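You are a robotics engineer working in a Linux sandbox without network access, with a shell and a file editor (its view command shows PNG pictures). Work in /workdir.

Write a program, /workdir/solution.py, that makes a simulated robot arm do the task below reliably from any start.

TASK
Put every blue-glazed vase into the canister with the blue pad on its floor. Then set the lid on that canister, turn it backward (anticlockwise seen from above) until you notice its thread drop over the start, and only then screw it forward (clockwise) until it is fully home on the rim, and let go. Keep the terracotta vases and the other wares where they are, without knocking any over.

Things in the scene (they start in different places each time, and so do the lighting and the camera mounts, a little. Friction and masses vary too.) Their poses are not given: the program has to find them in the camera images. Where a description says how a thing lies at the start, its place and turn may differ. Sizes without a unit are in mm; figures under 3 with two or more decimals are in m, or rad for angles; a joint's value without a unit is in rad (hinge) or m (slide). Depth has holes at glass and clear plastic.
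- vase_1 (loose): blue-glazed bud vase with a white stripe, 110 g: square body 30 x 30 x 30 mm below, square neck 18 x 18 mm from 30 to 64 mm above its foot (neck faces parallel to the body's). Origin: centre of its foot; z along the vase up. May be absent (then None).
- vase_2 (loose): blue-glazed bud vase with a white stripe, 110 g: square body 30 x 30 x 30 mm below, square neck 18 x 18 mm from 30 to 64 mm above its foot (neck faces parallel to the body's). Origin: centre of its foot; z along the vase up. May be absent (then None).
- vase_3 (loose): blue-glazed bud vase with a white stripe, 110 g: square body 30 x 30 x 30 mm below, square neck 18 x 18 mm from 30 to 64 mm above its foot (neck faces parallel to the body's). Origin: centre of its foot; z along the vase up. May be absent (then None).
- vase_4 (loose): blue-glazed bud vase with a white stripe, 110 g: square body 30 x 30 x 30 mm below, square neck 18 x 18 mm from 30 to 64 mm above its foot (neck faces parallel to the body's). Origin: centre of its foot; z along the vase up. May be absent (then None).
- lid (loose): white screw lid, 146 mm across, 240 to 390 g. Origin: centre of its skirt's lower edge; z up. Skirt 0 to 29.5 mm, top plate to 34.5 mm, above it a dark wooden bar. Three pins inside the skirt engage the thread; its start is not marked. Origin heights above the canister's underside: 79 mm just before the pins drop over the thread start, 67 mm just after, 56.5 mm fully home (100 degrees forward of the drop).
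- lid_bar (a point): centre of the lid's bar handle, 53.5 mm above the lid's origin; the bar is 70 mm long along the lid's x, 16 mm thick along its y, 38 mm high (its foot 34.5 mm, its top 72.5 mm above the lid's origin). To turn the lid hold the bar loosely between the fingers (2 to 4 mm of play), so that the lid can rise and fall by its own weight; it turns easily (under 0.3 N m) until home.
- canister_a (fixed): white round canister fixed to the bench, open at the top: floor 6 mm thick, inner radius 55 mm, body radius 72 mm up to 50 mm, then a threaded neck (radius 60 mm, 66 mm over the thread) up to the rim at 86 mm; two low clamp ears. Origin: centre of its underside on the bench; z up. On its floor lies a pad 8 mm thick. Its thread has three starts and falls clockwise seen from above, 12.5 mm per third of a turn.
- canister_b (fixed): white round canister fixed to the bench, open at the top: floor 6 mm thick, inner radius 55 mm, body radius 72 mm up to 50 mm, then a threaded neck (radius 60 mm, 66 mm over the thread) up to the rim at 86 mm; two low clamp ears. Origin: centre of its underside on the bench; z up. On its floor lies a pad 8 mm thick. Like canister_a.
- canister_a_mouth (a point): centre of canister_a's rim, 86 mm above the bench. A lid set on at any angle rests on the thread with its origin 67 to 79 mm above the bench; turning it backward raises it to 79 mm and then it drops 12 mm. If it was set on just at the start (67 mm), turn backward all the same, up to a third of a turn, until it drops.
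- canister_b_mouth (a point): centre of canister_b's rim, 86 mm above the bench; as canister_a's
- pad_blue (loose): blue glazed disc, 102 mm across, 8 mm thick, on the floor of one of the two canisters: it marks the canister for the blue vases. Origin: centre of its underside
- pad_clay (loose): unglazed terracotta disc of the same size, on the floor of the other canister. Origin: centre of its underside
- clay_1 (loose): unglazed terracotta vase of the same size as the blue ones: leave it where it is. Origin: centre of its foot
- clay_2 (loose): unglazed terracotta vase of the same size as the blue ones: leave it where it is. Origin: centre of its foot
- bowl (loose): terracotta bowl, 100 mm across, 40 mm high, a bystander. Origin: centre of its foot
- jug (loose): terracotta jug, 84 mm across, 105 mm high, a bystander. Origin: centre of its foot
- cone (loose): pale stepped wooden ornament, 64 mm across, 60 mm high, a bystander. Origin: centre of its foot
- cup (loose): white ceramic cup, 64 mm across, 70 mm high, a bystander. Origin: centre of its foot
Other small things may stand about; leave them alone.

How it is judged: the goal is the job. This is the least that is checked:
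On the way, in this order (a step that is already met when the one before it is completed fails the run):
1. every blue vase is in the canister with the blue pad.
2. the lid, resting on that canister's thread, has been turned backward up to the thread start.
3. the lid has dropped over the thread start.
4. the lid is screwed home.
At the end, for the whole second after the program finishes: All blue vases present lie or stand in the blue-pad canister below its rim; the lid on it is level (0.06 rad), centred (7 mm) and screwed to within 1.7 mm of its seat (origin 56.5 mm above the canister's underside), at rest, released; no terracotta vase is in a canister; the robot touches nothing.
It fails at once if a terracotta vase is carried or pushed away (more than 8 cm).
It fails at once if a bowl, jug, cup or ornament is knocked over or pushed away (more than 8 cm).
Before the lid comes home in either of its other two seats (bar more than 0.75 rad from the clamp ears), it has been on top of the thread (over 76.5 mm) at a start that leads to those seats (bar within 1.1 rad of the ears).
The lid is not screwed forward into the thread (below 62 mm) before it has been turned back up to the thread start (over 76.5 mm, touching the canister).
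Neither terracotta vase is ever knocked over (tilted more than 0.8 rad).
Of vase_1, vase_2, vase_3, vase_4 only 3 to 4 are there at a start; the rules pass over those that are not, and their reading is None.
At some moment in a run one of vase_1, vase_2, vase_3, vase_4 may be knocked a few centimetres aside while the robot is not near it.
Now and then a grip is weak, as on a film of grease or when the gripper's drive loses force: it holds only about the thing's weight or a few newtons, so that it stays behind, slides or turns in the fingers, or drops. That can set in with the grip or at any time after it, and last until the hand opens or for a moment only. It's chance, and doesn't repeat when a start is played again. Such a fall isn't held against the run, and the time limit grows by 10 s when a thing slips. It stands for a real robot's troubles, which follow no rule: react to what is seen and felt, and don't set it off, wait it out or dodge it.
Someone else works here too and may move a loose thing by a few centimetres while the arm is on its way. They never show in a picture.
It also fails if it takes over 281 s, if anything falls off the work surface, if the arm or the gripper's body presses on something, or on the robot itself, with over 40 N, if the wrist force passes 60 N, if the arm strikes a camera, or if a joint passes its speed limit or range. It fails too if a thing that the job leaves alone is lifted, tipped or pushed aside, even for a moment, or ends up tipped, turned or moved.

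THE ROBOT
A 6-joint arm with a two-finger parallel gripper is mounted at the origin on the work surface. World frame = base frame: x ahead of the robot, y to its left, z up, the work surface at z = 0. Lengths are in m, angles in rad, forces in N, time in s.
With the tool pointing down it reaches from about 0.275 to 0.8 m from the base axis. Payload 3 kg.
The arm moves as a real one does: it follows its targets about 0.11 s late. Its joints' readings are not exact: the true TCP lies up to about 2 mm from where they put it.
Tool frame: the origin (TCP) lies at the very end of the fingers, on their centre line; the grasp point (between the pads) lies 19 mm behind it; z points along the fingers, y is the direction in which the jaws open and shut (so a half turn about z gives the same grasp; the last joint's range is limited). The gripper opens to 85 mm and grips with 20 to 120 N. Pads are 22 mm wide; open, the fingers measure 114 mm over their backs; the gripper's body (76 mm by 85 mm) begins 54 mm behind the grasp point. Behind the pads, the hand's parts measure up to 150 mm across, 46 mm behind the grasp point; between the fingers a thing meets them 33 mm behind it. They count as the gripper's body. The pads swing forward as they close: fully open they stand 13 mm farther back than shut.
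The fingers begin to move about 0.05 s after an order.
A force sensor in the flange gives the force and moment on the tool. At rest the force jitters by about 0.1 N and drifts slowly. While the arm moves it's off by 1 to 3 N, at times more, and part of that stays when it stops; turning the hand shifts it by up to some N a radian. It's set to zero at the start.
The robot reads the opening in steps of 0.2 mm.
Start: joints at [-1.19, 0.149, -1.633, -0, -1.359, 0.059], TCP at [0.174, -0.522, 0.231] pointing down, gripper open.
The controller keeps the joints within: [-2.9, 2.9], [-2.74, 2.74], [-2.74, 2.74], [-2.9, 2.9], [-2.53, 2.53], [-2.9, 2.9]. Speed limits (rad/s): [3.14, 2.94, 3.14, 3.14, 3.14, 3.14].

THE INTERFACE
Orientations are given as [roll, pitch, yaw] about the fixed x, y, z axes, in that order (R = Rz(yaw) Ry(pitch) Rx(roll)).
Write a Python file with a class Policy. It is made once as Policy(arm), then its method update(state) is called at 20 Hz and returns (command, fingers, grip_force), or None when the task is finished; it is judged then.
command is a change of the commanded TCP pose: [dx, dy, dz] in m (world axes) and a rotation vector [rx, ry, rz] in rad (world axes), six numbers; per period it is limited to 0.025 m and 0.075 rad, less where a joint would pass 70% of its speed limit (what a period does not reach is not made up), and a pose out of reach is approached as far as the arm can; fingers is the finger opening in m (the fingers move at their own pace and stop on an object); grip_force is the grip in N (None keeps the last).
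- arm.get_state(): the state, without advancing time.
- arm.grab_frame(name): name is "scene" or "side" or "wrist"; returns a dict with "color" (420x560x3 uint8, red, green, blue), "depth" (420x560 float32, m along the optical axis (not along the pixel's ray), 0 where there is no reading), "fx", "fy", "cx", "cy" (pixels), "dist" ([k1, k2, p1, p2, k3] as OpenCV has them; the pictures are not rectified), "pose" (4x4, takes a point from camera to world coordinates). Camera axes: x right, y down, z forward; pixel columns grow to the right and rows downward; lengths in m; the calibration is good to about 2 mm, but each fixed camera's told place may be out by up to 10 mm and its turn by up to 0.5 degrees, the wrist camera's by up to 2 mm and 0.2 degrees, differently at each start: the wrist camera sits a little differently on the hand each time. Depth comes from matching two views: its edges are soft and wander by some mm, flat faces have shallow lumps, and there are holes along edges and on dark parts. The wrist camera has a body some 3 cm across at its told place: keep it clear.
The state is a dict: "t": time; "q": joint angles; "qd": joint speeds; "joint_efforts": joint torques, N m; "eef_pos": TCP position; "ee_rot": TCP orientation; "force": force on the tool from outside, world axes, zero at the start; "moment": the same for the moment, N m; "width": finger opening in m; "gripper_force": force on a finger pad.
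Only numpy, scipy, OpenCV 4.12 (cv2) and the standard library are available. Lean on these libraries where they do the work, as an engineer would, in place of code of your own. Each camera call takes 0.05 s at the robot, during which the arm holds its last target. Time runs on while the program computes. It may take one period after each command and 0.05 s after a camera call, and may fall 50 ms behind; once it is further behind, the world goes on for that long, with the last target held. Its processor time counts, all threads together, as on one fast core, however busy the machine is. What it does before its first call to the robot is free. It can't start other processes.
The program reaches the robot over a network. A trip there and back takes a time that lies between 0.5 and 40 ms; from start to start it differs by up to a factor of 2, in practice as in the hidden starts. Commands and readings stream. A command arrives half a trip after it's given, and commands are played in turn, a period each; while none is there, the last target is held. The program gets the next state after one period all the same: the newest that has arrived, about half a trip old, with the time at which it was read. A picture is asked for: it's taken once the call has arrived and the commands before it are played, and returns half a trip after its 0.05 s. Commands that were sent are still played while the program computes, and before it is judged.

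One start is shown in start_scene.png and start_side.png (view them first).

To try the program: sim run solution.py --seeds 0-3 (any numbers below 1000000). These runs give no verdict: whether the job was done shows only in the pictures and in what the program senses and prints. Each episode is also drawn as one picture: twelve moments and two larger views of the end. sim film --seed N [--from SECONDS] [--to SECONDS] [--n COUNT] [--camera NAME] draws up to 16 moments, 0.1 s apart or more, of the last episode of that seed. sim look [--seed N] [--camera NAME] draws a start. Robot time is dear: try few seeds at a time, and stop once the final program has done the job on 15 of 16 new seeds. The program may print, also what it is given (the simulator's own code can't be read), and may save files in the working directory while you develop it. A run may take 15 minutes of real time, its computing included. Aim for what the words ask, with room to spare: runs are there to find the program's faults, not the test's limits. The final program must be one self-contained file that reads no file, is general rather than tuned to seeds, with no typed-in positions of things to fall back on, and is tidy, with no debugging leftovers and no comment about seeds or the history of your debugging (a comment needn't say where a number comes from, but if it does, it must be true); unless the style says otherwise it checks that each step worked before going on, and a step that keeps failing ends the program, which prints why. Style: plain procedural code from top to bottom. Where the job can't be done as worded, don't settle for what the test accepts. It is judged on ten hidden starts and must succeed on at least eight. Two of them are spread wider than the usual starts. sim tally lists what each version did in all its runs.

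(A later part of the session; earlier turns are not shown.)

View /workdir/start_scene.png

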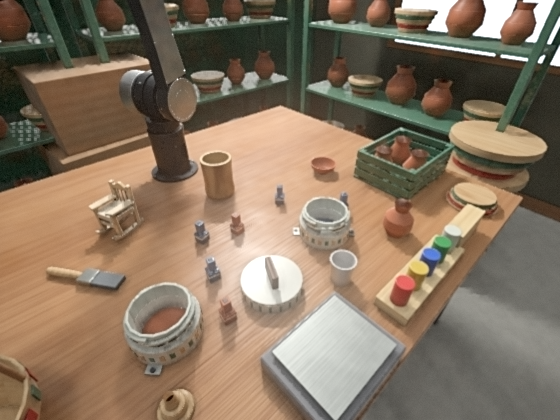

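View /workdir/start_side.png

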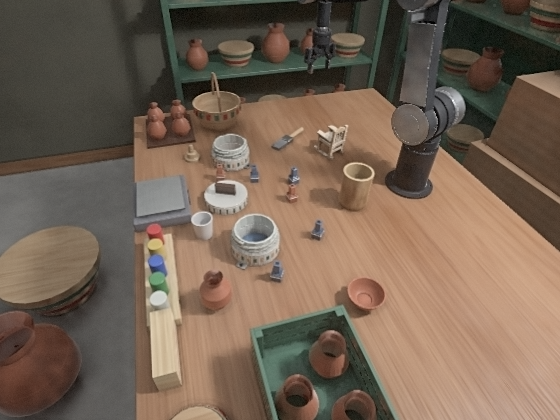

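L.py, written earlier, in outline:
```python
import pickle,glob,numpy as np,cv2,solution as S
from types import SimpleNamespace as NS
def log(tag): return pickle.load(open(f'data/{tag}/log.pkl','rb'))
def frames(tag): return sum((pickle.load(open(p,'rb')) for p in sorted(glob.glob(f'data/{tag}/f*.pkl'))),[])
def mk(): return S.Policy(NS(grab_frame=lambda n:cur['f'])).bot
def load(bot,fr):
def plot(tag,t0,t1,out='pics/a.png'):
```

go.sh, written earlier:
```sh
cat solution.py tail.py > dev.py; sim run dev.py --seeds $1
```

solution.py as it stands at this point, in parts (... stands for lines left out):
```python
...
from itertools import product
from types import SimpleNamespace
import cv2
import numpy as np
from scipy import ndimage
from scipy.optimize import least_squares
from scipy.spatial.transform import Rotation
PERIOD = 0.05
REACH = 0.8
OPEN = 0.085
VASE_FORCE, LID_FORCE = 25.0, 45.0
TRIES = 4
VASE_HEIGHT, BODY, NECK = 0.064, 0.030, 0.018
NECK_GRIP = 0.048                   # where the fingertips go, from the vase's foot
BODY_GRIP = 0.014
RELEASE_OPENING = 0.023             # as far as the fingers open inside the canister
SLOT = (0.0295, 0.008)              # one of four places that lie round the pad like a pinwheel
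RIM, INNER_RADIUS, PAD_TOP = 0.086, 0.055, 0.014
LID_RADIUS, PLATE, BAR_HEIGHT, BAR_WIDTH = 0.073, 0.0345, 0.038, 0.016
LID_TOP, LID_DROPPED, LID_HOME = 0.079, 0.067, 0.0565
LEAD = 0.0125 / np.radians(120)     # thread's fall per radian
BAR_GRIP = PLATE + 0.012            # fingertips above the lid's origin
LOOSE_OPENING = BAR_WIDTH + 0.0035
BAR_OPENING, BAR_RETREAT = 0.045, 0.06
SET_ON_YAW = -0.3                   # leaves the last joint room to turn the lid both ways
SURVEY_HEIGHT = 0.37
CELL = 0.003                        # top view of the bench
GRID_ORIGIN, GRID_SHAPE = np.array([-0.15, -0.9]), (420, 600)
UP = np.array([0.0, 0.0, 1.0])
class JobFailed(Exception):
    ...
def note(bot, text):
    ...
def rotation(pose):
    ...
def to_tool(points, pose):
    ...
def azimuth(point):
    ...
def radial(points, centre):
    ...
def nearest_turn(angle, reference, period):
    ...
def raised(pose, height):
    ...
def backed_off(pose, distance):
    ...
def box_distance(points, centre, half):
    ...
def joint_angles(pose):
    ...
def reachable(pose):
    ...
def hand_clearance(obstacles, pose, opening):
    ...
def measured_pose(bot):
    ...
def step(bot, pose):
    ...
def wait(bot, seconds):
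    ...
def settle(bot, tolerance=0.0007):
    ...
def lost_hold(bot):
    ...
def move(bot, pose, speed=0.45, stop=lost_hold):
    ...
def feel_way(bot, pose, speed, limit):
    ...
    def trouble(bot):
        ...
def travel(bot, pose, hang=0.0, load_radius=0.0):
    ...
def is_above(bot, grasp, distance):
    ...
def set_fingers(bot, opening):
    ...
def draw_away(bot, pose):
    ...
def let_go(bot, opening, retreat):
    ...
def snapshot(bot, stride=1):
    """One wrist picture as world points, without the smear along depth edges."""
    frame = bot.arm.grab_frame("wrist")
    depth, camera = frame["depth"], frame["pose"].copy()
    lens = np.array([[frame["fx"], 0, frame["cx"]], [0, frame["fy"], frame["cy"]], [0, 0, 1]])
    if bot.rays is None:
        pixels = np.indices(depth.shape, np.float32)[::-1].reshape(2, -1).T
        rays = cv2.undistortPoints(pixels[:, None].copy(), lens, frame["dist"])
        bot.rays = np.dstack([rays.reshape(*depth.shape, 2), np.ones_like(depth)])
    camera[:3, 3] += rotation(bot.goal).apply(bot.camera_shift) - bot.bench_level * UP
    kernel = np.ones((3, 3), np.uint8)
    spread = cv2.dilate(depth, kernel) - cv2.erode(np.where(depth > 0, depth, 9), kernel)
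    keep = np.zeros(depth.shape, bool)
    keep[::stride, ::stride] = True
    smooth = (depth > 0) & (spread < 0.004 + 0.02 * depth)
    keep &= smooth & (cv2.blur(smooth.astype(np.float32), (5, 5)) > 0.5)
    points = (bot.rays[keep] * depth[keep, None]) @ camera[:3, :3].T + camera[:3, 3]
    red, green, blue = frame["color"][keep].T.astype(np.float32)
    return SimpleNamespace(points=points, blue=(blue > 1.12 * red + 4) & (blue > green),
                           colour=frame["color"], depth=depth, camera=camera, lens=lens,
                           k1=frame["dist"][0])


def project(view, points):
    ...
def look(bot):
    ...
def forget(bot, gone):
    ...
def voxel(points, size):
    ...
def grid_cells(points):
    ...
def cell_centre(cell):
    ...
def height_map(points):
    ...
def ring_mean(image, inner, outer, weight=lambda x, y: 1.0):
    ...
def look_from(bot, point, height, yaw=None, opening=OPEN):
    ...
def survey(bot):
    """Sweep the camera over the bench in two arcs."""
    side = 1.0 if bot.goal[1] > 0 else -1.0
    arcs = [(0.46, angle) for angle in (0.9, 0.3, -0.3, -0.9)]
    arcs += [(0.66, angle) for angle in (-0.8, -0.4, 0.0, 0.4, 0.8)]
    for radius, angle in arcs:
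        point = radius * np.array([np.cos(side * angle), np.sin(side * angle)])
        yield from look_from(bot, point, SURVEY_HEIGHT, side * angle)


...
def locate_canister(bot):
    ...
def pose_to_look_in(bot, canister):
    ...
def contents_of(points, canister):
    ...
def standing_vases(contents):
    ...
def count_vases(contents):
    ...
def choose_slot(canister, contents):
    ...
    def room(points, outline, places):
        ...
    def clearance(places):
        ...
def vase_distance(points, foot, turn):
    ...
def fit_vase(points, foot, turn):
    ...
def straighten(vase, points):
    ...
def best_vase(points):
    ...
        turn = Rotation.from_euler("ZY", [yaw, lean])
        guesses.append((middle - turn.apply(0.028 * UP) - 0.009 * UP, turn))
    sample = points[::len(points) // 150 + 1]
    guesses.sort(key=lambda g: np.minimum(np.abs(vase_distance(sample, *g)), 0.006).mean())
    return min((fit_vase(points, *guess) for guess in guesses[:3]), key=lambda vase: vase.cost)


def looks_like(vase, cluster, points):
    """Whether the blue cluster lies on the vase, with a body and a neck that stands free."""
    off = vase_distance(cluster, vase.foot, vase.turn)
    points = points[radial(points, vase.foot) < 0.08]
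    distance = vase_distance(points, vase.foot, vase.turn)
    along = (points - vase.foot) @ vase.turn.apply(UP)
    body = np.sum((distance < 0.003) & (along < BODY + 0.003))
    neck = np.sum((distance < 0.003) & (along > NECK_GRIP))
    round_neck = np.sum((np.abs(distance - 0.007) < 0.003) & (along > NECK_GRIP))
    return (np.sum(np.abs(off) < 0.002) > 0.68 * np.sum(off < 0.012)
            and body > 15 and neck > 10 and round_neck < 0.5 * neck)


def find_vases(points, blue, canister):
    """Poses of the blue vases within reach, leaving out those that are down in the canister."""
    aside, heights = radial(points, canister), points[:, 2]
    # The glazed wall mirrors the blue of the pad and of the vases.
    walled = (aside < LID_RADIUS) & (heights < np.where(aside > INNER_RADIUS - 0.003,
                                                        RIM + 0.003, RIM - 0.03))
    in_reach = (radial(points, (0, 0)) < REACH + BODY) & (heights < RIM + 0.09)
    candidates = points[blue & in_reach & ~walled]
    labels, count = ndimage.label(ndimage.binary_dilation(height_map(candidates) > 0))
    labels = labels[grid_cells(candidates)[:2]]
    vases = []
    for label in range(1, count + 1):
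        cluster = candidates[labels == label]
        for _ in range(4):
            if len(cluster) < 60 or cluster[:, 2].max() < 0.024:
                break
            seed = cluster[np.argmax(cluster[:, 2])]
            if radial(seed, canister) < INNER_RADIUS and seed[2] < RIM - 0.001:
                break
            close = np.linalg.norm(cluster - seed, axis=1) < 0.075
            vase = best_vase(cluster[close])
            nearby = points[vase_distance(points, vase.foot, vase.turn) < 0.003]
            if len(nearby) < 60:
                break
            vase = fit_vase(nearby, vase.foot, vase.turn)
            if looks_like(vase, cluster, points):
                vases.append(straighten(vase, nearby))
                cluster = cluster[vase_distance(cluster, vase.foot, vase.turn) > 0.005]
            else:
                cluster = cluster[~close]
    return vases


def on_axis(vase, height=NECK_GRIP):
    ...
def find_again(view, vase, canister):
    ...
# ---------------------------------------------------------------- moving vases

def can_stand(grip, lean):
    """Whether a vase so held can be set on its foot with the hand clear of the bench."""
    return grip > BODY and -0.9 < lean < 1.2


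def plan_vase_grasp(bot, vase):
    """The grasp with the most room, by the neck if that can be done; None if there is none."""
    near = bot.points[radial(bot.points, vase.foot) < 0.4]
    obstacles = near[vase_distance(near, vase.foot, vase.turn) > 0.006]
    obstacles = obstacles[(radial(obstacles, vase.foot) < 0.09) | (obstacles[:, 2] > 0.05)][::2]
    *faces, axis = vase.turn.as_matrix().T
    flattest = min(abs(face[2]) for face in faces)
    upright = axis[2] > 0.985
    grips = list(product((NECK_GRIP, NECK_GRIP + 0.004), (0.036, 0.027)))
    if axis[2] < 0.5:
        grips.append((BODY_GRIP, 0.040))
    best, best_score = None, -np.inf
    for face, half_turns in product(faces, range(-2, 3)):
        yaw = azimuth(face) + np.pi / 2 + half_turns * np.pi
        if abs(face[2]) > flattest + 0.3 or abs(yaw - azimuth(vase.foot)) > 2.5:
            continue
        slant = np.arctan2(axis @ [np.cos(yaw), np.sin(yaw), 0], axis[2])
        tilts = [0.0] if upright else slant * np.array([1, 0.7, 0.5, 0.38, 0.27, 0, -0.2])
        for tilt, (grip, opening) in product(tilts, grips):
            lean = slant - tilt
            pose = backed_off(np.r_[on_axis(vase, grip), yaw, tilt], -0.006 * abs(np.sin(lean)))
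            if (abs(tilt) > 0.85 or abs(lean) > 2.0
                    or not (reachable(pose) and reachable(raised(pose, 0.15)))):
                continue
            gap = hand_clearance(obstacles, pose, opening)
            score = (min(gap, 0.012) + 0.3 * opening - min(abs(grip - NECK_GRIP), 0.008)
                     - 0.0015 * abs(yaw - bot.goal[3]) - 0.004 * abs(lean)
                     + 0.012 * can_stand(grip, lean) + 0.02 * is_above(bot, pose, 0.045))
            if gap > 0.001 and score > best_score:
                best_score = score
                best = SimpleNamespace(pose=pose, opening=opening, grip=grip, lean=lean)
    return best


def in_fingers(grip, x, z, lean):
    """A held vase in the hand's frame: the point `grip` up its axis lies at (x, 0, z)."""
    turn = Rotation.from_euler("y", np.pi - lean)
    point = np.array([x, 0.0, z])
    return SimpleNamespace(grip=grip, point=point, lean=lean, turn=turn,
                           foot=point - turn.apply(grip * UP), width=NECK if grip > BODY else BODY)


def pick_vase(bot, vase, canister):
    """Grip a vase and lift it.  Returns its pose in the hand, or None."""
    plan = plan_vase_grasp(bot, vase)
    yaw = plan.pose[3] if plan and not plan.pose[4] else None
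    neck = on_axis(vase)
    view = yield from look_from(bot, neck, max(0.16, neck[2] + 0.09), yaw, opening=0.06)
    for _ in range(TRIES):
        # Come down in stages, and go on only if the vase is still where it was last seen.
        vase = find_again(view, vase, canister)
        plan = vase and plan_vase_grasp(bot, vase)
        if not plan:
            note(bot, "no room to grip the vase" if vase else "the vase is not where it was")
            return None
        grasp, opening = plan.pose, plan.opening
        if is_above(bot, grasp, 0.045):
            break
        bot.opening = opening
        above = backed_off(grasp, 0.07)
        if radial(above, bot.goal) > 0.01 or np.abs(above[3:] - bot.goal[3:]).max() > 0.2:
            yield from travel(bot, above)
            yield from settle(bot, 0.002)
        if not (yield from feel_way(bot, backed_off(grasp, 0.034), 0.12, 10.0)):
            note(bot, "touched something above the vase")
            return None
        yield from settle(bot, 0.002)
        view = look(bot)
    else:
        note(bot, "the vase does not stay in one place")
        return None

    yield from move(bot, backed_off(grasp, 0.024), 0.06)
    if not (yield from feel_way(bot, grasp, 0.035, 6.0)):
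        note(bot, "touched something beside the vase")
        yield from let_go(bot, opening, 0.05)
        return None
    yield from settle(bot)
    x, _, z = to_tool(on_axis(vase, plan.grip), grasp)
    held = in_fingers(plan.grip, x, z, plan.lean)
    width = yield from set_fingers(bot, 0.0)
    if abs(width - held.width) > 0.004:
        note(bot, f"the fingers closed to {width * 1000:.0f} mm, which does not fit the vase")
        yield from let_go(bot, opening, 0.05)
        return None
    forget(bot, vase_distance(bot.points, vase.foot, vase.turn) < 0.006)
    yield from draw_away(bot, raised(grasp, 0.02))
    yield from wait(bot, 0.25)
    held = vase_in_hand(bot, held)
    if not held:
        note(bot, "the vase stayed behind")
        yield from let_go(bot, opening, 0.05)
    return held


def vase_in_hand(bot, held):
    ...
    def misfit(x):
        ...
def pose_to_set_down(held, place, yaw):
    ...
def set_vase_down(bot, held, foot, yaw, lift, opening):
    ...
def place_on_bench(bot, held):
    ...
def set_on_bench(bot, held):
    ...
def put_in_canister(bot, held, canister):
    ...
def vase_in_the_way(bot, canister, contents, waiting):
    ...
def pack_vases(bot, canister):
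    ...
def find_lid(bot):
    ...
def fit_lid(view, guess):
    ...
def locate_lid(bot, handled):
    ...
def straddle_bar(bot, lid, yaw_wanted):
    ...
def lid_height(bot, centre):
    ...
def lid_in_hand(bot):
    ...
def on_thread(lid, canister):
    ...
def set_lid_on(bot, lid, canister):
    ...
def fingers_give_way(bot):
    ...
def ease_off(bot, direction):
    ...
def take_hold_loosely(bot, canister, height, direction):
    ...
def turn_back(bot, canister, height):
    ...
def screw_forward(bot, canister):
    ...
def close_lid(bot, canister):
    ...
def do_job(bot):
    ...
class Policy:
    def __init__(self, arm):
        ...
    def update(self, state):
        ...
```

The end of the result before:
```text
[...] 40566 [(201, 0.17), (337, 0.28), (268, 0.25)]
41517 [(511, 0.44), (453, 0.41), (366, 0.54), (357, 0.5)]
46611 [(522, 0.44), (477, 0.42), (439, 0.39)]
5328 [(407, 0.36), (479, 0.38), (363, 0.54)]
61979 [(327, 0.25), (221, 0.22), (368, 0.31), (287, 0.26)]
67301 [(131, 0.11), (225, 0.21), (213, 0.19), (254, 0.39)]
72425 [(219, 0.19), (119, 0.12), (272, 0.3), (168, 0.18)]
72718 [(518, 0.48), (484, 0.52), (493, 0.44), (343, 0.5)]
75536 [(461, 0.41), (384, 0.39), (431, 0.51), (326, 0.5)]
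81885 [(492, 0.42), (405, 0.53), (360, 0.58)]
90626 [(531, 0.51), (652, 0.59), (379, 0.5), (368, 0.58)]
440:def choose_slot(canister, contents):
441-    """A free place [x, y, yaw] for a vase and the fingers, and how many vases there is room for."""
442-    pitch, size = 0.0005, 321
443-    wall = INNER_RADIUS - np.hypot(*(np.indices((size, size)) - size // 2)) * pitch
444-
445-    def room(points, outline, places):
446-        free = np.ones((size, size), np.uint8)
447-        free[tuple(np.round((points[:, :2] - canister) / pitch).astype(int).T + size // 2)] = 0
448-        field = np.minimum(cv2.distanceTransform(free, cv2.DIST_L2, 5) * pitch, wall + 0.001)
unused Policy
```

```bash
cd /workdir; cat > sw.py <<'E'
import os,sys;os.environ['OMP_NUM_THREADS']='1'
import pickle,numpy as np,types
from types import SimpleNamespace as NS
from multiprocessing import Pool
src=open('solution.py').read()
tags=[t for t in sorted(os.listdir('data')) if '.' not in t]
def job(a):
    k,m=a;S=types.ModuleType('S');exec(src.replace('1.12 * red',f'{k} * red').replace('len(cluster) < 60',f'len(cluster) < {m}'),S.__dict__)
    out=[]
    for tag in tags:
        cur={};bot=S.Policy(NS(grab_frame=lambda n:cur['f'])).bot
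        F=pickle.load(open(f'data/{tag}/f000.pkl','rb'))
        for f in F[:9]:
            _,cur['f'],bot.state,bot.goal,bot.camera_shift,bot.bench_level=f;S.look(bot)
        V=S.find_vases(bot.points,bot.blue,F[10][3][:2])
        up=[v for v in V if v.turn.apply(S.UP)[2]>.98 and abs(v.foot[2])<.004]
        out.append(f'{len(up)}'+'!'*(len(V)-len(up))+'(%d)'%min([bot.blue[S.vase_distance(bot.points,v.foot,v.turn)<.004].sum() for v in up]+[9999]))
    return a,out
for r in Pool(4).map(job,[(k,m) for k in (.92,.98,1.04,1.12,1.2,1.3) for m in (30,60)]): print(r[0],*r[1])
E
python3 sw.py
```

```text
(0.92, 30) 3(538) 4(495) 3(505) 4(509) 3(693) 3(482) 4(526) 4(428) 4(504) 4(487) 4(491) 3(477) 4(457)
(0.92, 60) 3(538) 4(495) 3(505) 4(509) 3(693) 3(482) 4(526) 4(428) 4(504) 4(487) 4(491) 3(477) 4(457)
(0.98, 30) 3(446) 4(447) 3(422) 4(480) 3(646) 3(430) 4(454) 4(381) 4(391) 4(463) 4(456) 3(443) 4(445)
(0.98, 60) 3(446) 4(447) 3(422) 4(480) 3(646) 3(430) 4(454) 4(381) 4(391) 4(463) 4(456) 3(443) 4(445)
(1.04, 30) 3(384) 4(384) 3(343) 4(442) 3(570) 3(403) 4(376) 4(256) 4(268) 4(422) 4(402) 3(402) 4(413)
(1.04, 60) 3(384) 4(384) 3(343) 4(442) 3(570) 3(403) 4(376) 4(256) 4(268) 4(422) 4(402) 3(402) 4(413)
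(1.12, 30) 3(299) 4(278) 3(201) 4(357) 3(439) 3(363) 4(221) 4(131) 4(119) 4(343) 4(326) 3(360) 4(368)
(1.12, 60) 3(299) 4(278) 3(201) 4(357) 3(439) 3(363) 4(221) 4(131) 4(119) 4(343) 4(326) 3(360) 4(368)
(1.2, 30) 3(173) 4(155) 3(109) 4(244) 3(229) 3(251) 4(99) 4(59) 1!(117) 4(253) 4(210) 3(272) 4(294)
(1.2, 60) 3(173) 4(155) 3(109) 4(244) 3(229) 3(251) 4(99) 3(123) 1(117) 4(253) 4(210) 3(272) 4(294)
(1.3, 30) 3(62) 4(51) 2(55) 4(82) 2(54) 3(128) 2(64) 3(31) 0(9999) 4(120) 4(62) 3(140) 3(162)
(1.3, 60) 3(62) 3(60) 1(62) 4(82) 1(84) 3(128) 2(64) 1(75) 0(9999) 4(120) 4(62) 3(140) 3(162)
```

```bash
cd /workdir; sed -i 's/(blue > 1.12 \* red + 4)/(blue > 1.02 * red + 4)/' solution.py; md5sum solution.py; sim run solution.py --seeds 200-207 > r1.txt; grep -v "blue vases in the canister, [1234] outside\|picture" r1.txt | sed 's/(forces smoothed.*limit)//'
```

```text
6f460f3cce6f380e11b064c7fde64daf  solution.py
seed 200: ran (120.97 s, 2.14 s of it while the program computed)
  peaks : {'wrist_N': 13.37, 'joint_speed': 0.51}
  printed:
    [ 67.8 s] 3 blue vases in the canister, 0 outside
    [ 80.7 s] 3 blue vases in the canister, 0 outside
    [ 82.3 s] the lid is 352.4 mm from the canister's axis, 0.1 mm high
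    [ 96.2 s] the lid is 0.6 mm from the canister's axis, 72.4 mm high
    [103.9 s] the lid dropped from 79.5 to 68.0 mm after 83 degrees backward
    [117.4 s] the lid stops at 56.8 mm under 0.79 N m
    [119.6 s] the lid is 0.8 mm from the canister's axis, 56.6 mm high
    [119.6 s] done: the vases are packed and the lid is home
seed 201: ran (159.94 s, 1.77 s of it while the program computed)
  peaks : {'wrist_N': 7.79, 'joint_speed': 0.51}; upsets: ['vase_2 knocked at 10.8 s']
  printed:
    [ 55.2 s] the vase is not where it was
    [ 58.5 s] 2 blue vases in the canister, 0 outside
    [ 71.4 s] 2 blue vases in the canister, 0 outside
    [ 83.8 s] 2 blue vases in the canister, 0 outside
    [ 96.3 s] 2 blue vases in the canister, 0 outside
    [108.8 s] 2 blue vases in the canister, 0 outside
    [121.3 s] 2 blue vases in the canister, 0 outside
    [133.7 s] 2 blue vases in the canister, 0 outside
    [146.1 s] 2 blue vases in the canister, 0 outside
    [158.6 s] 2 blue vases in the canister, 0 outside
    [158.6 s] giving up: only 2 blue vases could be put into the canister
seed 202: ran (132.12 s, 1.87 s of it while the program computed)
  peaks : {'wrist_N': 10.28, 'joint_speed': 0.51}; upsets: ['vase_2 knocked at 33.7 s']
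  printed:
    [ 73.6 s] 3 blue vases in the canister, 0 outside
    [ 86.1 s] 3 blue vases in the canister, 0 outside
    [ 88.9 s] the lid is 736.4 mm from the canister's axis, -0.1 mm high
    [106.2 s] the lid is 1.4 mm from the canister's axis, 69.4 mm high
    [115.3 s] the lid dropped from 79.3 to 67.6 mm after 109 degrees backward
    [128.6 s] the lid stops at 56.5 mm under 0.69 N m
    [130.8 s] the lid is 1.4 mm from the canister's axis, 56.5 mm high
    [130.8 s] done: the vases are packed and the lid is home
seed 203: ran (143.64 s, 3.2 s of it while the program computed)
  peaks : {'wrist_N': 10.92, 'joint_speed': 0.5}; upsets: ['vase_4 knocked at 14.7 s', 'vase_1 was moved 23 mm at 20.8 s']
  printed:
    [ 86.8 s] 4 blue vases in the canister, 0 outside
    [101.8 s] 4 blue vases in the canister, 0 outside
    [103.4 s] the lid is 343.9 mm from the canister's axis, -0.1 mm high
    [118.2 s] the lid is 0.6 mm from the canister's axis, 71.2 mm high
    [126.4 s] the lid dropped from 78.5 to 68.1 mm after 86 degrees backward
    [140.1 s] the lid stops at 55.6 mm under 0.61 N m
    [142.3 s] the lid is 0.8 mm from the canister's axis, 55.9 mm high
    [142.3 s] done: the vases are packed and the lid is home
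seed 204: ran (143.92 s, 2.93 s of it while the program computed)
  peaks : {'wrist_N': 10.98, 'joint_speed': 0.51}; upsets: ['vase_1 knocked at 23.8 s']
  printed:
    [ 89.5 s] 4 blue vases in the canister, 0 outside
    [102.0 s] 4 blue vases in the canister, 0 outside
    [103.3 s] the lid is 287.2 mm from the canister's axis, -0.1 mm high
    [117.3 s] the lid is 0.5 mm from the canister's axis, 68.1 mm high
    [127.2 s] the lid dropped from 79.1 to 67.5 mm after 123 degrees backward
    [140.4 s] the lid stops at 56.3 mm under 0.58 N m
    [142.6 s] the lid is 0.7 mm from the canister's axis, 56.5 mm high
    [142.6 s] done: the vases are packed and the lid is home
seed 205: ran (154.32 s, 2.98 s of it while the program computed)
  peaks : {'wrist_N': 10.09, 'joint_speed': 0.5}; upsets: ['vase_1 knocked at 13.4 s', 'vase_1 was moved 21 mm at 20.2 s']
  printed:
    [ 92.5 s] 4 blue vases in the canister, 0 outside
    [105.5 s] 4 blue vases in the canister, 0 outside
    [108.0 s] the lid is 636.2 mm from the canister's axis, 0.0 mm high
    [123.1 s] the lid is 0.7 mm from the canister's axis, 78.5 mm high
    [137.1 s] the lid dropped from 79.0 to 67.2 mm after 139 degrees backward
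    [150.8 s] the lid stops at 56.1 mm under 0.56 N m
    [153.0 s] the lid is 2.4 mm from the canister's axis, 56.3 mm high
    [153.0 s] done: the vases are packed and the lid is home
seed 206: ran (141.33 s, 2.7 s of it while the program computed)
  peaks : {'wrist_N': 12.21, 'joint_speed': 0.52}; upsets: ['vase_1 was moved 22 mm at 19.0 s', 'vase_3 knocked at 59.9 s']
  printed:
    [ 87.0 s] 4 blue vases in the canister, 0 outside
    [102.2 s] 4 blue vases in the canister, 0 outside
    [103.5 s] the lid is 327.6 mm from the canister's axis, -0.1 mm high
    [117.0 s] the lid is 0.7 mm from the canister's axis, 74.4 mm high
    [124.4 s] the lid dropped from 79.3 to 67.6 mm after 63 degrees backward
    [137.8 s] the lid stops at 56.6 mm under 0.95 N m
    [140.0 s] the lid is 1.0 mm from the canister's axis, 56.5 mm high
    [140.0 s] done: the vases are packed and the lid is home
seed 207: ran (136.89 s, 2.39 s of it while the program computed)
  peaks : {'wrist_N': 12.87, 'joint_speed': 0.5}; upsets: ['vase_1 was moved 16 mm at 13.3 s', 'vase_2 knocked at 51.1 s']
  printed:
    [ 51.3 s] 2 blue vases in the canister, 0 outside
    [ 82.0 s] 3 blue vases in the canister, 0 outside
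    [ 95.6 s] 3 blue vases in the canister, 0 outside
    [ 97.1 s] the lid is 270.7 mm from the canister's axis, -0.2 mm high
    [111.7 s] the lid is 0.7 mm from the canister's axis, 71.2 mm high
    [119.7 s] the lid dropped from 78.5 to 67.0 mm after 89 degrees backward
    [133.3 s] the lid stops at 55.7 mm under 0.63 N m
    [135.5 s] the lid is 1.0 mm from the canister's axis, 56.0 mm high
    [135.5 s] done: the vases are packed and the lid is home
8 run
```

```bash
cd /workdir; grep -A8 "seed 201: ran" r1.txt; sim film --seed 201 --from 52 --to 70 --n 16 --camera wrist
```

```bash
cd /workdir; python3 -c "
import cv2,glob,os,numpy as np
f=sorted(glob.glob('pics/part_*'),key=os.path.getmtime)[-1];g=glob.glob('pics/film_*_201.png')[0]
cv2.imwrite('pics/a.png',np.vstack([cv2.imread(f),cv2.imread(g)[675:]]))"
```

View /workdir/pics/a.png

```text
seed 201: ran (159.94 s, 1.77 s of it while the program computed)
  peaks (forces smoothed over 0.04 s; joint_speed as a share of its limit): {'wrist_N': 7.79, 'joint_speed': 0.51}; upsets: ['vase_2 knocked at 10.8 s']
  printed:
    [ 17.8 s] 0 blue vases in the canister, 3 outside
    [ 34.6 s] 1 blue vases in the canister, 2 outside
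    [ 51.9 s] 2 blue vases in the canister, 1 outside
    [ 55.2 s] the vase is not where it was
    [ 58.5 s] 2 blue vases in the canister, 0 outside
    [ 71.4 s] 2 blue vases in the canister, 0 outside
picture: /workdir/pics/part_9_201.png
```

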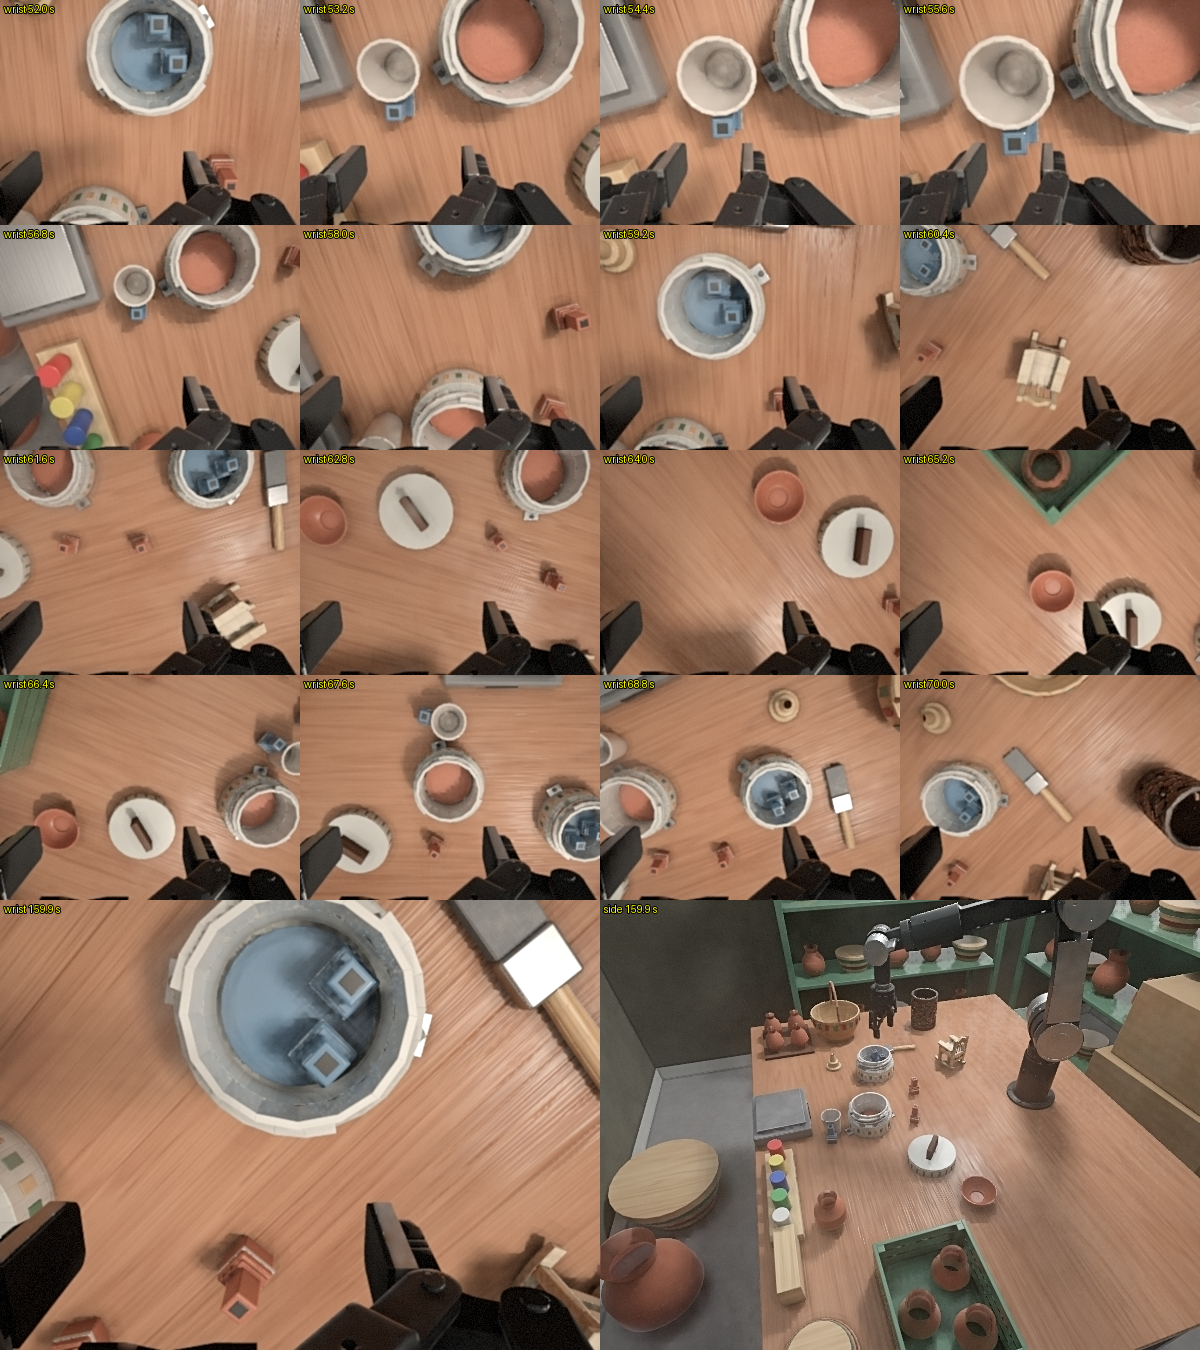

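```bash
cd /workdir; python3 - <<'E'
s=open('solution.py').read()
def rep(a,b):
    global s
    assert s.count(a)==1,a
    s=s.replace(a,b)
def between(a,b,new):
    global s
    i=s.index(a);j=s.index(b,i);s=s[:i]+new+s[j:]
between("def looks_like","def find_vases(",'''def looks_like(vase, cluster, points):
    """Whether the blue cluster lies on the vase, with a body and a neck that is not part of a wall."""
    off = vase_distance(cluster, vase.foot, vase.turn)
    points = points[radial(points, vase.foot) < 0.08]
    distance = vase_distance(points, vase.foot, vase.turn)
    x, y, z = ((points - vase.foot) @ vase.turn.as_matrix()).T
    body = np.sum((distance < 0.003) & (z < BODY + 0.003))
    neck = np.sum((distance < 0.003) & (z > NECK_GRIP))
    beside = (np.abs(distance - 0.007) < 0.003) & (z > NECK_GRIP) & (z < VASE_HEIGHT)
    hemmed_in = max(min(np.sum(beside & (np.abs(across) < 0.011) & (side * out > 0))
                        for side in (1, -1)) for out, across in ((x, y), (y, x)))
    return (np.sum(np.abs(off) < 0.002) > 0.68 * np.sum(off < 0.012)
            and body > 15 and neck > 10 and hemmed_in < 0.08 * neck)


''')
rep("Whether the blue cluster lies on the vase, with a body and a neck that is not part of a wall.","Whether the blue cluster lies on the vase, with a body and a neck that is no mere wall.")
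between("def plan_vase_grasp","    *faces, axis",'''def obstacles_round(bot, vase):
    near = bot.points[radial(bot.points, vase.foot) < 0.4]
    near = near[vase_distance(near, vase.foot, vase.turn) > 0.005]
    return near[(radial(near, vase.foot) < 0.09) | (near[:, 2] > 0.05)][::2]


def plan_vase_grasp(bot, vase):
    """The grasp with the most room, by the neck if that can be done; None if there is none."""
    obstacles = obstacles_round(bot, vase)
''')
rep('''        for tilt, (grip, opening) in product(tilts, grips):
            lean = slant - tilt
            pose = backed_off(np.r_[on_axis(vase, grip), yaw, tilt], -0.006 * abs(np.sin(lean)))
''','''        offsets = (0.0, -0.003, 0.003) if upright else (0.0,)
        for tilt, offset, (grip, opening) in product(tilts, offsets, grips):
            lean = slant - tilt
            pose = np.r_[on_axis(vase, grip) + offset * ahead, yaw, tilt]
            pose = backed_off(pose, -0.006 * abs(np.sin(lean)))
''')
rep("        slant = np.arctan2(axis @ [np.cos(yaw), np.sin(yaw), 0], axis[2])\n","        ahead = np.array([np.cos(yaw), np.sin(yaw), 0.0])\n        slant = np.arctan2(axis @ ahead, axis[2])\n")
rep("- 0.004 * abs(lean)\n","- 0.004 * abs(lean)\n                     - abs(offset) * (0.5 if gap < 0.006 else 1.5)\n")
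rep("def in_fingers(",'''def way_out(bot, vase, grasp, opening):
    """The pose to lift a vase to: straight up, or slanting away from a close neighbour."""
    obstacles = obstacles_round(bot, vase)
    beside = obstacles[obstacles[:, 2] > vase.foot[2] + 0.01]
    lifts = np.arange(0.0, RIM, 0.02)[:, None, None] * UP

    def room(shift):
        vase_gap = vase_distance(beside - lifts, vase.foot + shift, vase.turn).min(initial=1.0)
        hand_gap = hand_clearance(obstacles, grasp + [*shift, 0, 0], opening)
        return min(vase_gap, hand_gap, 0.012)

    shifts = [np.zeros(3)] + [0.012 * np.array([np.cos(angle), np.sin(angle), 0.0])
                              for angle in np.radians(np.arange(0, 360, 30))]
    return raised(grasp + [*max(shifts, key=room), 0, 0], 0.02)


def in_fingers(''')
rep('''    forget(bot, vase_distance(bot.points, vase.foot, vase.turn) < 0.006)
    yield from draw_away(bot, raised(grasp, 0.02))
''','''    forget(bot, vase_distance(bot.points, vase.foot, vase.turn) < 0.005)
    yield from draw_away(bot, way_out(bot, vase, grasp, width))
''')
open('solution.py','w').write(s)
E
sed -i 's/for k in (.92.*for m in (30,60)/for k in (.92,1.02,1.12) for m in (60,)/; s/1.12 \* red/1.02 * red/' sw.py; python3 sw.py
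cat >> tail.py <<'E'
_wo = way_out
def way_out(bot, vase, grasp, w):
    r = _wo(bot, vase, grasp, w); note(bot, f'  dbg way out {np.round((r-grasp)[:3]*1e3)} off {np.round(to_tool(on_axis(vase), grasp)*1e3,1)}'); return r
E
sh go.sh 201 | tee /tmp/o;  T=$(grep -o "tag [0-9]*" /tmp/o | cut -d' ' -f2); python3 -c "
from L import *
F=frames('$T')
sheet([f for f in F if 50<f[2]['t']<72][:8],'pics/c.png')
F=[f for f in F if f[0]=='look' and abs(f[3][2]-.37)<1e-6]
for G in (F[:9],F[9:18]):
    bot=mk()
    for f in G: load(bot,f);bot.camera_shift=F[-1][4];S.look(bot)
    P=bot.points;P=P[(abs(P[:,2]-.069)<.002)&(P[:,0]>.69)&(abs(P[:,1])<.1)]
    from scipy.optimize import least_squares
    print('cup',least_squares(lambda c:S.radial(P,c)-c[2],[*P[:,:2].mean(0),.03],loss='cauchy',f_scale=.001).x*1e3)
"
```

View /workdir/pics/c.png

```text
(0.92, 60) 3(538) 4(495) 3!(505) 4(509) 3(693) 3(482) 4(526) 4(428) 4(504) 4(487) 4(491) 3(477) 4(457)
(1.02, 60) 3(401) 4(404) 3(371) 4(455) 3(600) 3(415) 4(400) 4(295) 4(298) 4(434) 4(417) 3(420) 4(426)
(1.12, 60) 3(299) 4(278) 3(201) 4(357) 3(439) 3(363) 4(221) 4(131) 4(119) 4(343) 4(326) 3(360) 4(368)
seed 201: ran (137.12 s, 4.37 s of it while the program computed)
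  peaks (forces smoothed over 0.04 s; joint_speed as a share of its limit): {'wrist_N': 12.66, 'joint_speed': 0.51}; upsets: ['vase_2 knocked at 10.8 s']
  printed:
    [ 17.8 s] 0 blue vases in the canister, 3 outside
    [ 23.3 s]   dbg way out [ 0.  0. 20.] off [0. 0. 0.]
    [ 35.2 s] 1 blue vases in the canister, 2 outside
    [ 40.7 s]   dbg way out [ 0.  0. 20.] off [0. 0. 0.]
    [ 53.1 s] 2 blue vases in the canister, 1 outside
    [ 59.0 s]   dbg way out [ 6. 10. 20.] off [3. 0. 0.]
    [ 60.4 s]   dbg in hand [3. 0. 0.] 0.00 -> None w 0.0
    [ 60.4 s] the vase stayed behind
    [ 65.1 s] 2 blue vases in the canister, 1 outside
    [ 71.1 s]   dbg way out [ 6. 10. 20.] off [0. 0. 0.]
    [ 83.2 s] 3 blue vases in the canister, 0 outside
    [ 95.8 s] 3 blue vases in the canister, 0 outside
    [ 97.8 s] the lid is 489.2 mm from the canister's axis, -0.1 mm high
    [103.6 s]   dbg lid in hand (array([-0.36, -0.08, 47.06]), array([0.   , 0.003, 1.   ])) w 0.015252
    [107.8 s]   dbg lid in hand (array([-0.44, -0.26, 47.06]), array([ 0.002, -0.001,  1.   ])) w 0.015252
    [112.9 s] the lid is 1.2 mm from the canister's axis, 73.3 mm high
    [120.2 s] the lid dropped from 79.3 to 67.6 mm after 74 degrees backward
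    [133.4 s] the lid stops at 56.7 mm under 0.64 N m
    [135.6 s] the lid is 0.9 mm from the canister's axis, 56.5 mm high
    [135.6 s] done: the vases are packed and the lid is home
    tag 47923 shift [-0.23 -0.   -0.  ]
seed 201 drawn, picture: /workdir/pics/film_48_201.png
1 run
cup [722.76 -21.36  28.69]
cup [722.4  -21.33  28.93]
```

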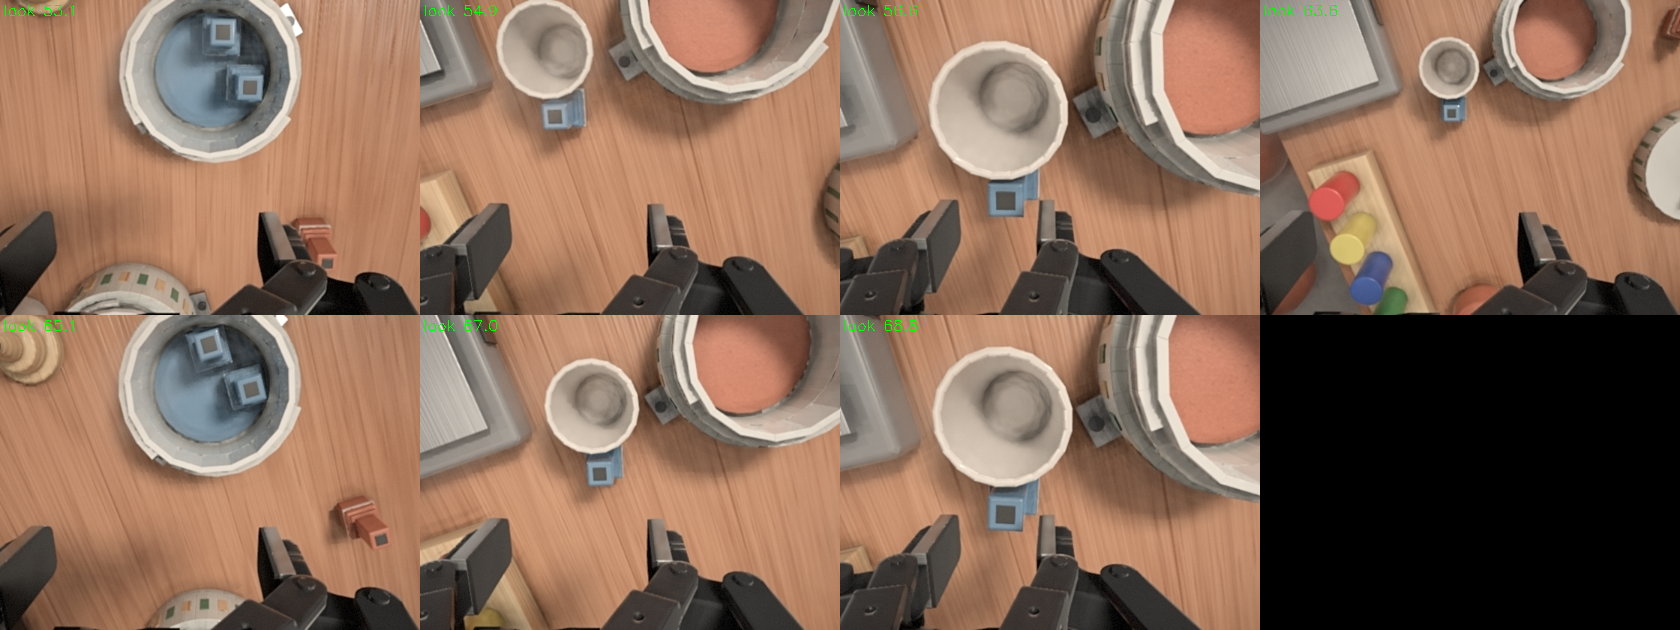

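```bash
cd /workdir; python3 - <<'E'
import pickle,numpy as np,types,cv2
from types import SimpleNamespace as NS
np.set_printoptions(precision=3,suppress=True)
S=types.ModuleType('S');exec(open('solution.py').read().replace('1.02 * red','0.92 * red'),S.__dict__)
cur={};bot=S.Policy(NS(grab_frame=lambda n:cur['f'])).bot
F=pickle.load(open('data/40566/f000.pkl','rb'))
for f in F[:9]:
    _,cur['f'],bot.state,bot.goal,bot.camera_shift,bot.bench_level=f;S.look(bot)
for v in S.find_vases(bot.points,bot.blue,F[10][3][:2]):
    d=S.vase_distance(bot.points,v.foot,v.turn);k=d<.003
    print(v.foot,v.turn.apply(S.UP),k.sum(),bot.blue[k].sum(),((d>.004)&(d<.012)).sum())
cv2.imwrite('pics/a.png',np.hstack([F[i][1]['color'][...,::-1] for i in (5,6,7)]))
E
```

View /workdir/pics/a.png

```text
[0.397 0.165 0.001] [0. 0. 1.] 1166 504 1
[0.445 0.058 0.001] [0. 0. 1.] 1208 608 1
[ 0.479 -0.059  0.001] [0. 0. 1.] 1076 505 0
[ 0.813 -0.139  0.035] [-0.007  0.983  0.185] 563 196 456
```

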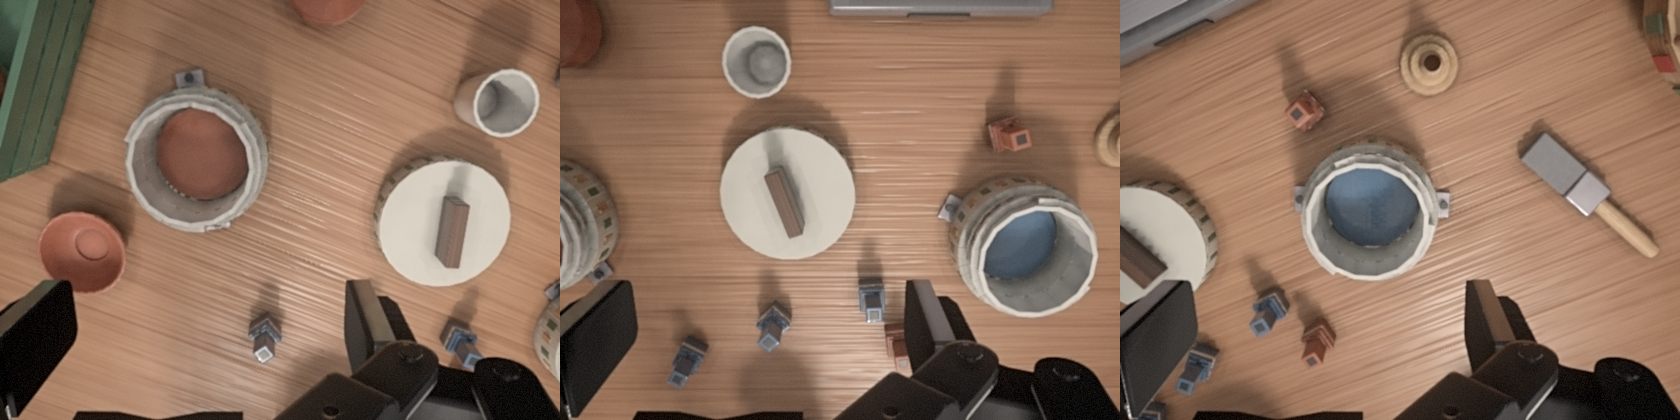

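```bash
cd /workdir; python3 - <<'E'
s=open('solution.py').read()
a='''    return (np.sum(np.abs(off) < 0.002) > 0.68 * np.sum(off < 0.012)
            and body > 15'''
assert a in s
s=s.replace(a,'''    surrounding = np.sum(np.abs(distance - 0.008) < 0.004) / np.sum(distance < 0.003).clip(1)
    return (np.sum(np.abs(off) < 0.002) > 0.68 * np.sum(off < 0.012) and surrounding < 0.55
            and body > 15''')
open('solution.py','w').write(s)
E
python3 sw.py; cat > sep.py <<'E'
from L import *
import inspect,os
R=[]
src=inspect.getsource(S.looks_like).replace('    return (np.sum','    R.append((*vase.foot,vase.turn.apply(UP)[2],np.sum(np.abs(off)<.002)/max(1,np.sum(off<.012)),body,neck,hemmed_in/max(neck,1),surrounding))\n    return (np.sum')
S.R=R;exec(src,S.__dict__)
for tag in ('47923','41517','35200','75536'):
    F=frames(tag);bot=mk();R.clear();can=F[10][3][:2]
    for i,f in enumerate(F):
        load(bot,f)
        if f[0]=='look' and f[2]['t']<110:
            v=S.look(bot)
            if i>10 and abs(f[3][2]-.19)<1e-6: S.find_vases(bot.points,bot.blue,can)
            elif i>10 and f[3][2]<.17: S.find_vases(v.points,v.blue,can)
    A=np.array(R);k=(A[:,4]>.68)&(A[:,5]>15)&(A[:,6]>10)
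    print(tag,len(A),k.sum());print(A[k&((A[:,7]>.02)|(A[:,8]>.2))][:9])
E
python3 sep.py; awk 'length>100{print NR": "length}' solution.py
```

```text
(0.92, 60) 3(538) 4(495) 3(505) 4(509) 3(693) 3(382) 3(482) 4(526) 4(428) 4(504) 4(487) 4(491) 3(477) 4(457)
(1.02, 60) 3(401) 4(404) 3(371) 4(455) 3(600) 3(245) 3(415) 4(400) 4(295) 4(298) 4(434) 4(417) 3(420) 4(426)
(1.12, 60) 3(299) 4(278) 3(201) 4(357) 3(439) 2(251) 3(363) 4(221) 4(131) 4(119) 4(343) 4(326) 3(360) 4(368)
47923 20 20
[[   0.73    0.02   -0.      1.      0.98  673.   1227.      0.      0.49]
 [   0.73    0.02    0.      1.      0.99  373.   2154.      0.      1.62]
 [   0.73    0.02    0.      0.99    0.89  139.    144.      0.      0.84]
 [   0.74    0.03   -0.      1.      0.98  287.   1071.      0.      0.34]
 [   0.74    0.03    0.      1.      1.    429.   2416.      0.      0.52]
 [   0.73    0.02    0.      1.      0.95  137.    230.      0.      0.8 ]]
41517 52 50
[]
35200 36 32
[]
75536 50 47
[[  0.45  -0.13  -0.01   0.65   0.88 685.   635.     0.     0.43]
 [  0.42  -0.14   0.     0.32   0.93 233.    18.     0.     0.9 ]]
```

```bash
cd /workdir; python3 - <<'E'
s=open('solution.py').read()
i=s.index("    surrounding = np.sum");j=s.index("def find_vases(")
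s=s[:i]+'''    in_line = (np.abs(distance - 0.007) < 0.003) & (np.maximum(np.abs(x), np.abs(y)) < 0.017)
    runs_on = min(np.sum(in_line & (z < -0.004)), np.sum(in_line & (z > VASE_HEIGHT + 0.004)))
    return (np.sum(np.abs(off) < 0.002) > 0.68 * np.sum(off < 0.012)
            and body > 15 and neck > 10 and max(hemmed_in, runs_on) < 0.08 * neck)


'''+s[j:]
s=s.replace("Whether the blue cluster lies on the vase, with a body and a neck that is no mere wall.","Whether the blue cluster lies on the vase, and this is not just a part of a larger thing.")
open('solution.py','w').write(s)
E
python3 sw.py; sed -i 's/,surrounding))/,runs_on\/max(neck,1)))/; s/A\[:,8\]>.2/A[:,8]>.02/' sep.py; python3 sep.py; awk 'length>100{print NR": "length}' solution.py
```

```text
(0.92, 60) 3(538) 4(495) 3(505) 4(509) 3(693) 3(382) 3(482) 4(526) 4(428) 4(504) 4(487) 4(491) 3(477) 4(457)
(1.02, 60) 3(401) 4(404) 3(371) 4(455) 3(600) 3(245) 3(415) 4(400) 4(295) 4(298) 4(434) 4(417) 3(420) 4(426)
(1.12, 60) 3(299) 4(278) 3(201) 4(357) 3(439) 2(251) 3(363) 4(221) 4(131) 4(119) 4(343) 4(326) 3(360) 4(368)
47923 20 20
[]
41517 52 50
[]
35200 36 32
[]
75536 50 47
[]
```

```bash
cd /workdir; sed -i 's/arcs += \[(0.66, angle)/arcs += [(0.69, angle)/' solution.py; md5sum solution.py; sim run solution.py --seeds 300-307 > r1.txt; grep -v "blue vases in the canister, [1234] outside\|picture\|printed" r1.txt | sed 's/(forces smoothed.*limit)//'
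```

```text
9648a49dd6316bcfadcd41f9e1c598f4  solution.py
seed 300: ran (148.27 s, 5.71 s of it while the program computed)
  peaks : {'wrist_N': 8.84, 'joint_speed': 0.51}; upsets: ['vase_1 was moved 15 mm at 19.0 s']
    [ 90.0 s] 4 blue vases in the canister, 0 outside
    [103.9 s] 4 blue vases in the canister, 0 outside
    [105.3 s] the lid is 310.8 mm from the canister's axis, -0.2 mm high
    [110.9 s] the lid stayed behind
    [113.2 s] the lid is 310.8 mm from the canister's axis, -0.3 mm high
    [125.4 s] the lid is 0.6 mm from the canister's axis, 75.3 mm high
    [131.4 s] the lid dropped from 79.0 to 67.2 mm after 52 degrees backward
    [144.7 s] the lid stops at 56.3 mm under 0.53 N m
    [146.9 s] the lid is 0.1 mm from the canister's axis, 56.2 mm high
    [146.9 s] done: the vases are packed and the lid is home
seed 301: ran (132.08 s, 4.87 s of it while the program computed)
  peaks : {'wrist_N': 11.21, 'joint_speed': 0.48}; upsets: ['vase_1 was moved 23 mm at 37.3 s']
    [ 76.5 s] 3 blue vases in the canister, 0 outside
    [ 89.4 s] 3 blue vases in the canister, 0 outside
    [ 91.8 s] the lid is 605.9 mm from the canister's axis, 0.1 mm high
    [106.3 s] the lid is 0.6 mm from the canister's axis, 70.3 mm high
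    [115.5 s] the lid dropped from 79.8 to 69.7 mm after 103 degrees backward
    [128.5 s] the lid stops at 57.0 mm under 0.59 N m
    [130.7 s] the lid is 0.2 mm from the canister's axis, 56.9 mm high
    [130.7 s] done: the vases are packed and the lid is home
seed 302: ran (141.7 s, 4.97 s of it while the program computed)
  peaks : {'wrist_N': 10.3, 'joint_speed': 0.51}; upsets: ['vase_1 was moved 35 mm at 14.0 s']
    [ 91.8 s] 4 blue vases in the canister, 0 outside
    [105.0 s] 4 blue vases in the canister, 0 outside
    [106.4 s] the lid is 253.8 mm from the canister's axis, 0.0 mm high
    [118.6 s] the lid is 1.3 mm from the canister's axis, 74.4 mm high
    [125.0 s] the lid dropped from 79.0 to 67.3 mm after 60 degrees backward
    [138.2 s] the lid stops at 56.3 mm under 0.65 N m
    [140.3 s] the lid is 1.3 mm from the canister's axis, 56.3 mm high
    [140.3 s] done: the vases are packed and the lid is home
seed 303: ran (141.91 s, 5.31 s of it while the program computed)
  peaks : {'wrist_N': 9.19, 'joint_speed': 0.5}; upsets: ['vase_4 knocked at 71.6 s']
    [ 89.5 s] 4 blue vases in the canister, 0 outside
    [103.6 s] 4 blue vases in the canister, 0 outside
    [105.3 s] the lid is 396.0 mm from the canister's axis, -0.2 mm high
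    [118.8 s] the lid is 0.5 mm from the canister's axis, 74.8 mm high
    [125.0 s] the lid dropped from 78.6 to 67.2 mm after 54 degrees backward
    [138.4 s] the lid stops at 56.0 mm under 0.82 N m
    [140.6 s] the lid is 0.9 mm from the canister's axis, 56.2 mm high
    [140.6 s] done: the vases are packed and the lid is home
seed 304: ran (130.63 s, 3.09 s of it while the program computed)
  peaks : {'wrist_N': 10.33, 'joint_speed': 0.52}
    [ 77.9 s] 3 blue vases in the canister, 0 outside
    [ 90.8 s] 3 blue vases in the canister, 0 outside
    [ 92.5 s] the lid is 377.1 mm from the canister's axis, 0.0 mm high
    [107.0 s] the lid is 0.6 mm from the canister's axis, 74.6 mm high
    [113.6 s] the lid dropped from 79.0 to 67.2 mm after 57 degrees backward
    [127.1 s] the lid stops at 56.2 mm under 0.56 N m
    [129.3 s] the lid is 0.9 mm from the canister's axis, 56.2 mm high
    [129.3 s] done: the vases are packed and the lid is home
seed 305: ran (153.67 s, 5.27 s of it while the program computed)
  peaks : {'wrist_N': 10.51, 'joint_speed': 0.45}; upsets: ['vase_1 was moved 32 mm at 13.7 s', 'vase_2 knocked at 18.1 s']
    [ 91.0 s] 4 blue vases in the canister, 0 outside
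    [105.9 s] 4 blue vases in the canister, 0 outside
    [107.6 s] the lid is 320.5 mm from the canister's axis, 0.0 mm high
    [122.4 s] the lid is 0.4 mm from the canister's axis, 78.7 mm high
    [136.9 s] the lid dropped from 79.4 to 67.7 mm after 139 degrees backward
    [150.1 s] the lid stops at 56.5 mm under 0.52 N m
    [152.3 s] the lid is 1.0 mm from the canister's axis, 56.6 mm high
    [152.3 s] done: the vases are packed and the lid is home
seed 306: ran (149.2 s, 6.32 s of it while the program computed)
  peaks : {'wrist_N': 9.31, 'joint_speed': 0.51}; upsets: ['vase_1 was moved 31 mm at 19.2 s']
    [ 93.5 s] 4 blue vases in the canister, 0 outside
    [107.6 s] 4 blue vases in the canister, 0 outside
    [108.9 s] the lid is 290.9 mm from the canister's axis, -0.2 mm high
    [122.4 s] the lid is 0.8 mm from the canister's axis, 69.7 mm high
    [131.7 s] the lid dropped from 78.8 to 68.2 mm after 106 degrees backward
    [145.7 s] the lid stops at 56.1 mm under 0.63 N m
    [147.8 s] the lid is 1.6 mm from the canister's axis, 56.2 mm high
    [147.8 s] done: the vases are packed and the lid is home
seed 307: ran (149.56 s, 5.15 s of it while the program computed)
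  peaks : {'wrist_N': 10.76, 'joint_speed': 0.49}
    [ 92.4 s] 4 blue vases in the canister, 0 outside
    [105.1 s] 4 blue vases in the canister, 0 outside
    [107.7 s] the lid is 698.0 mm from the canister's axis, -0.0 mm high
    [123.9 s] the lid is 1.1 mm from the canister's axis, 70.2 mm high
    [132.8 s] the lid dropped from 79.8 to 68.2 mm after 106 degrees backward
    [146.0 s] the lid stops at 57.0 mm under 0.57 N m
    [148.2 s] the lid is 1.1 mm from the canister's axis, 56.8 mm high
    [148.2 s] done: the vases are packed and the lid is home
8 run
```

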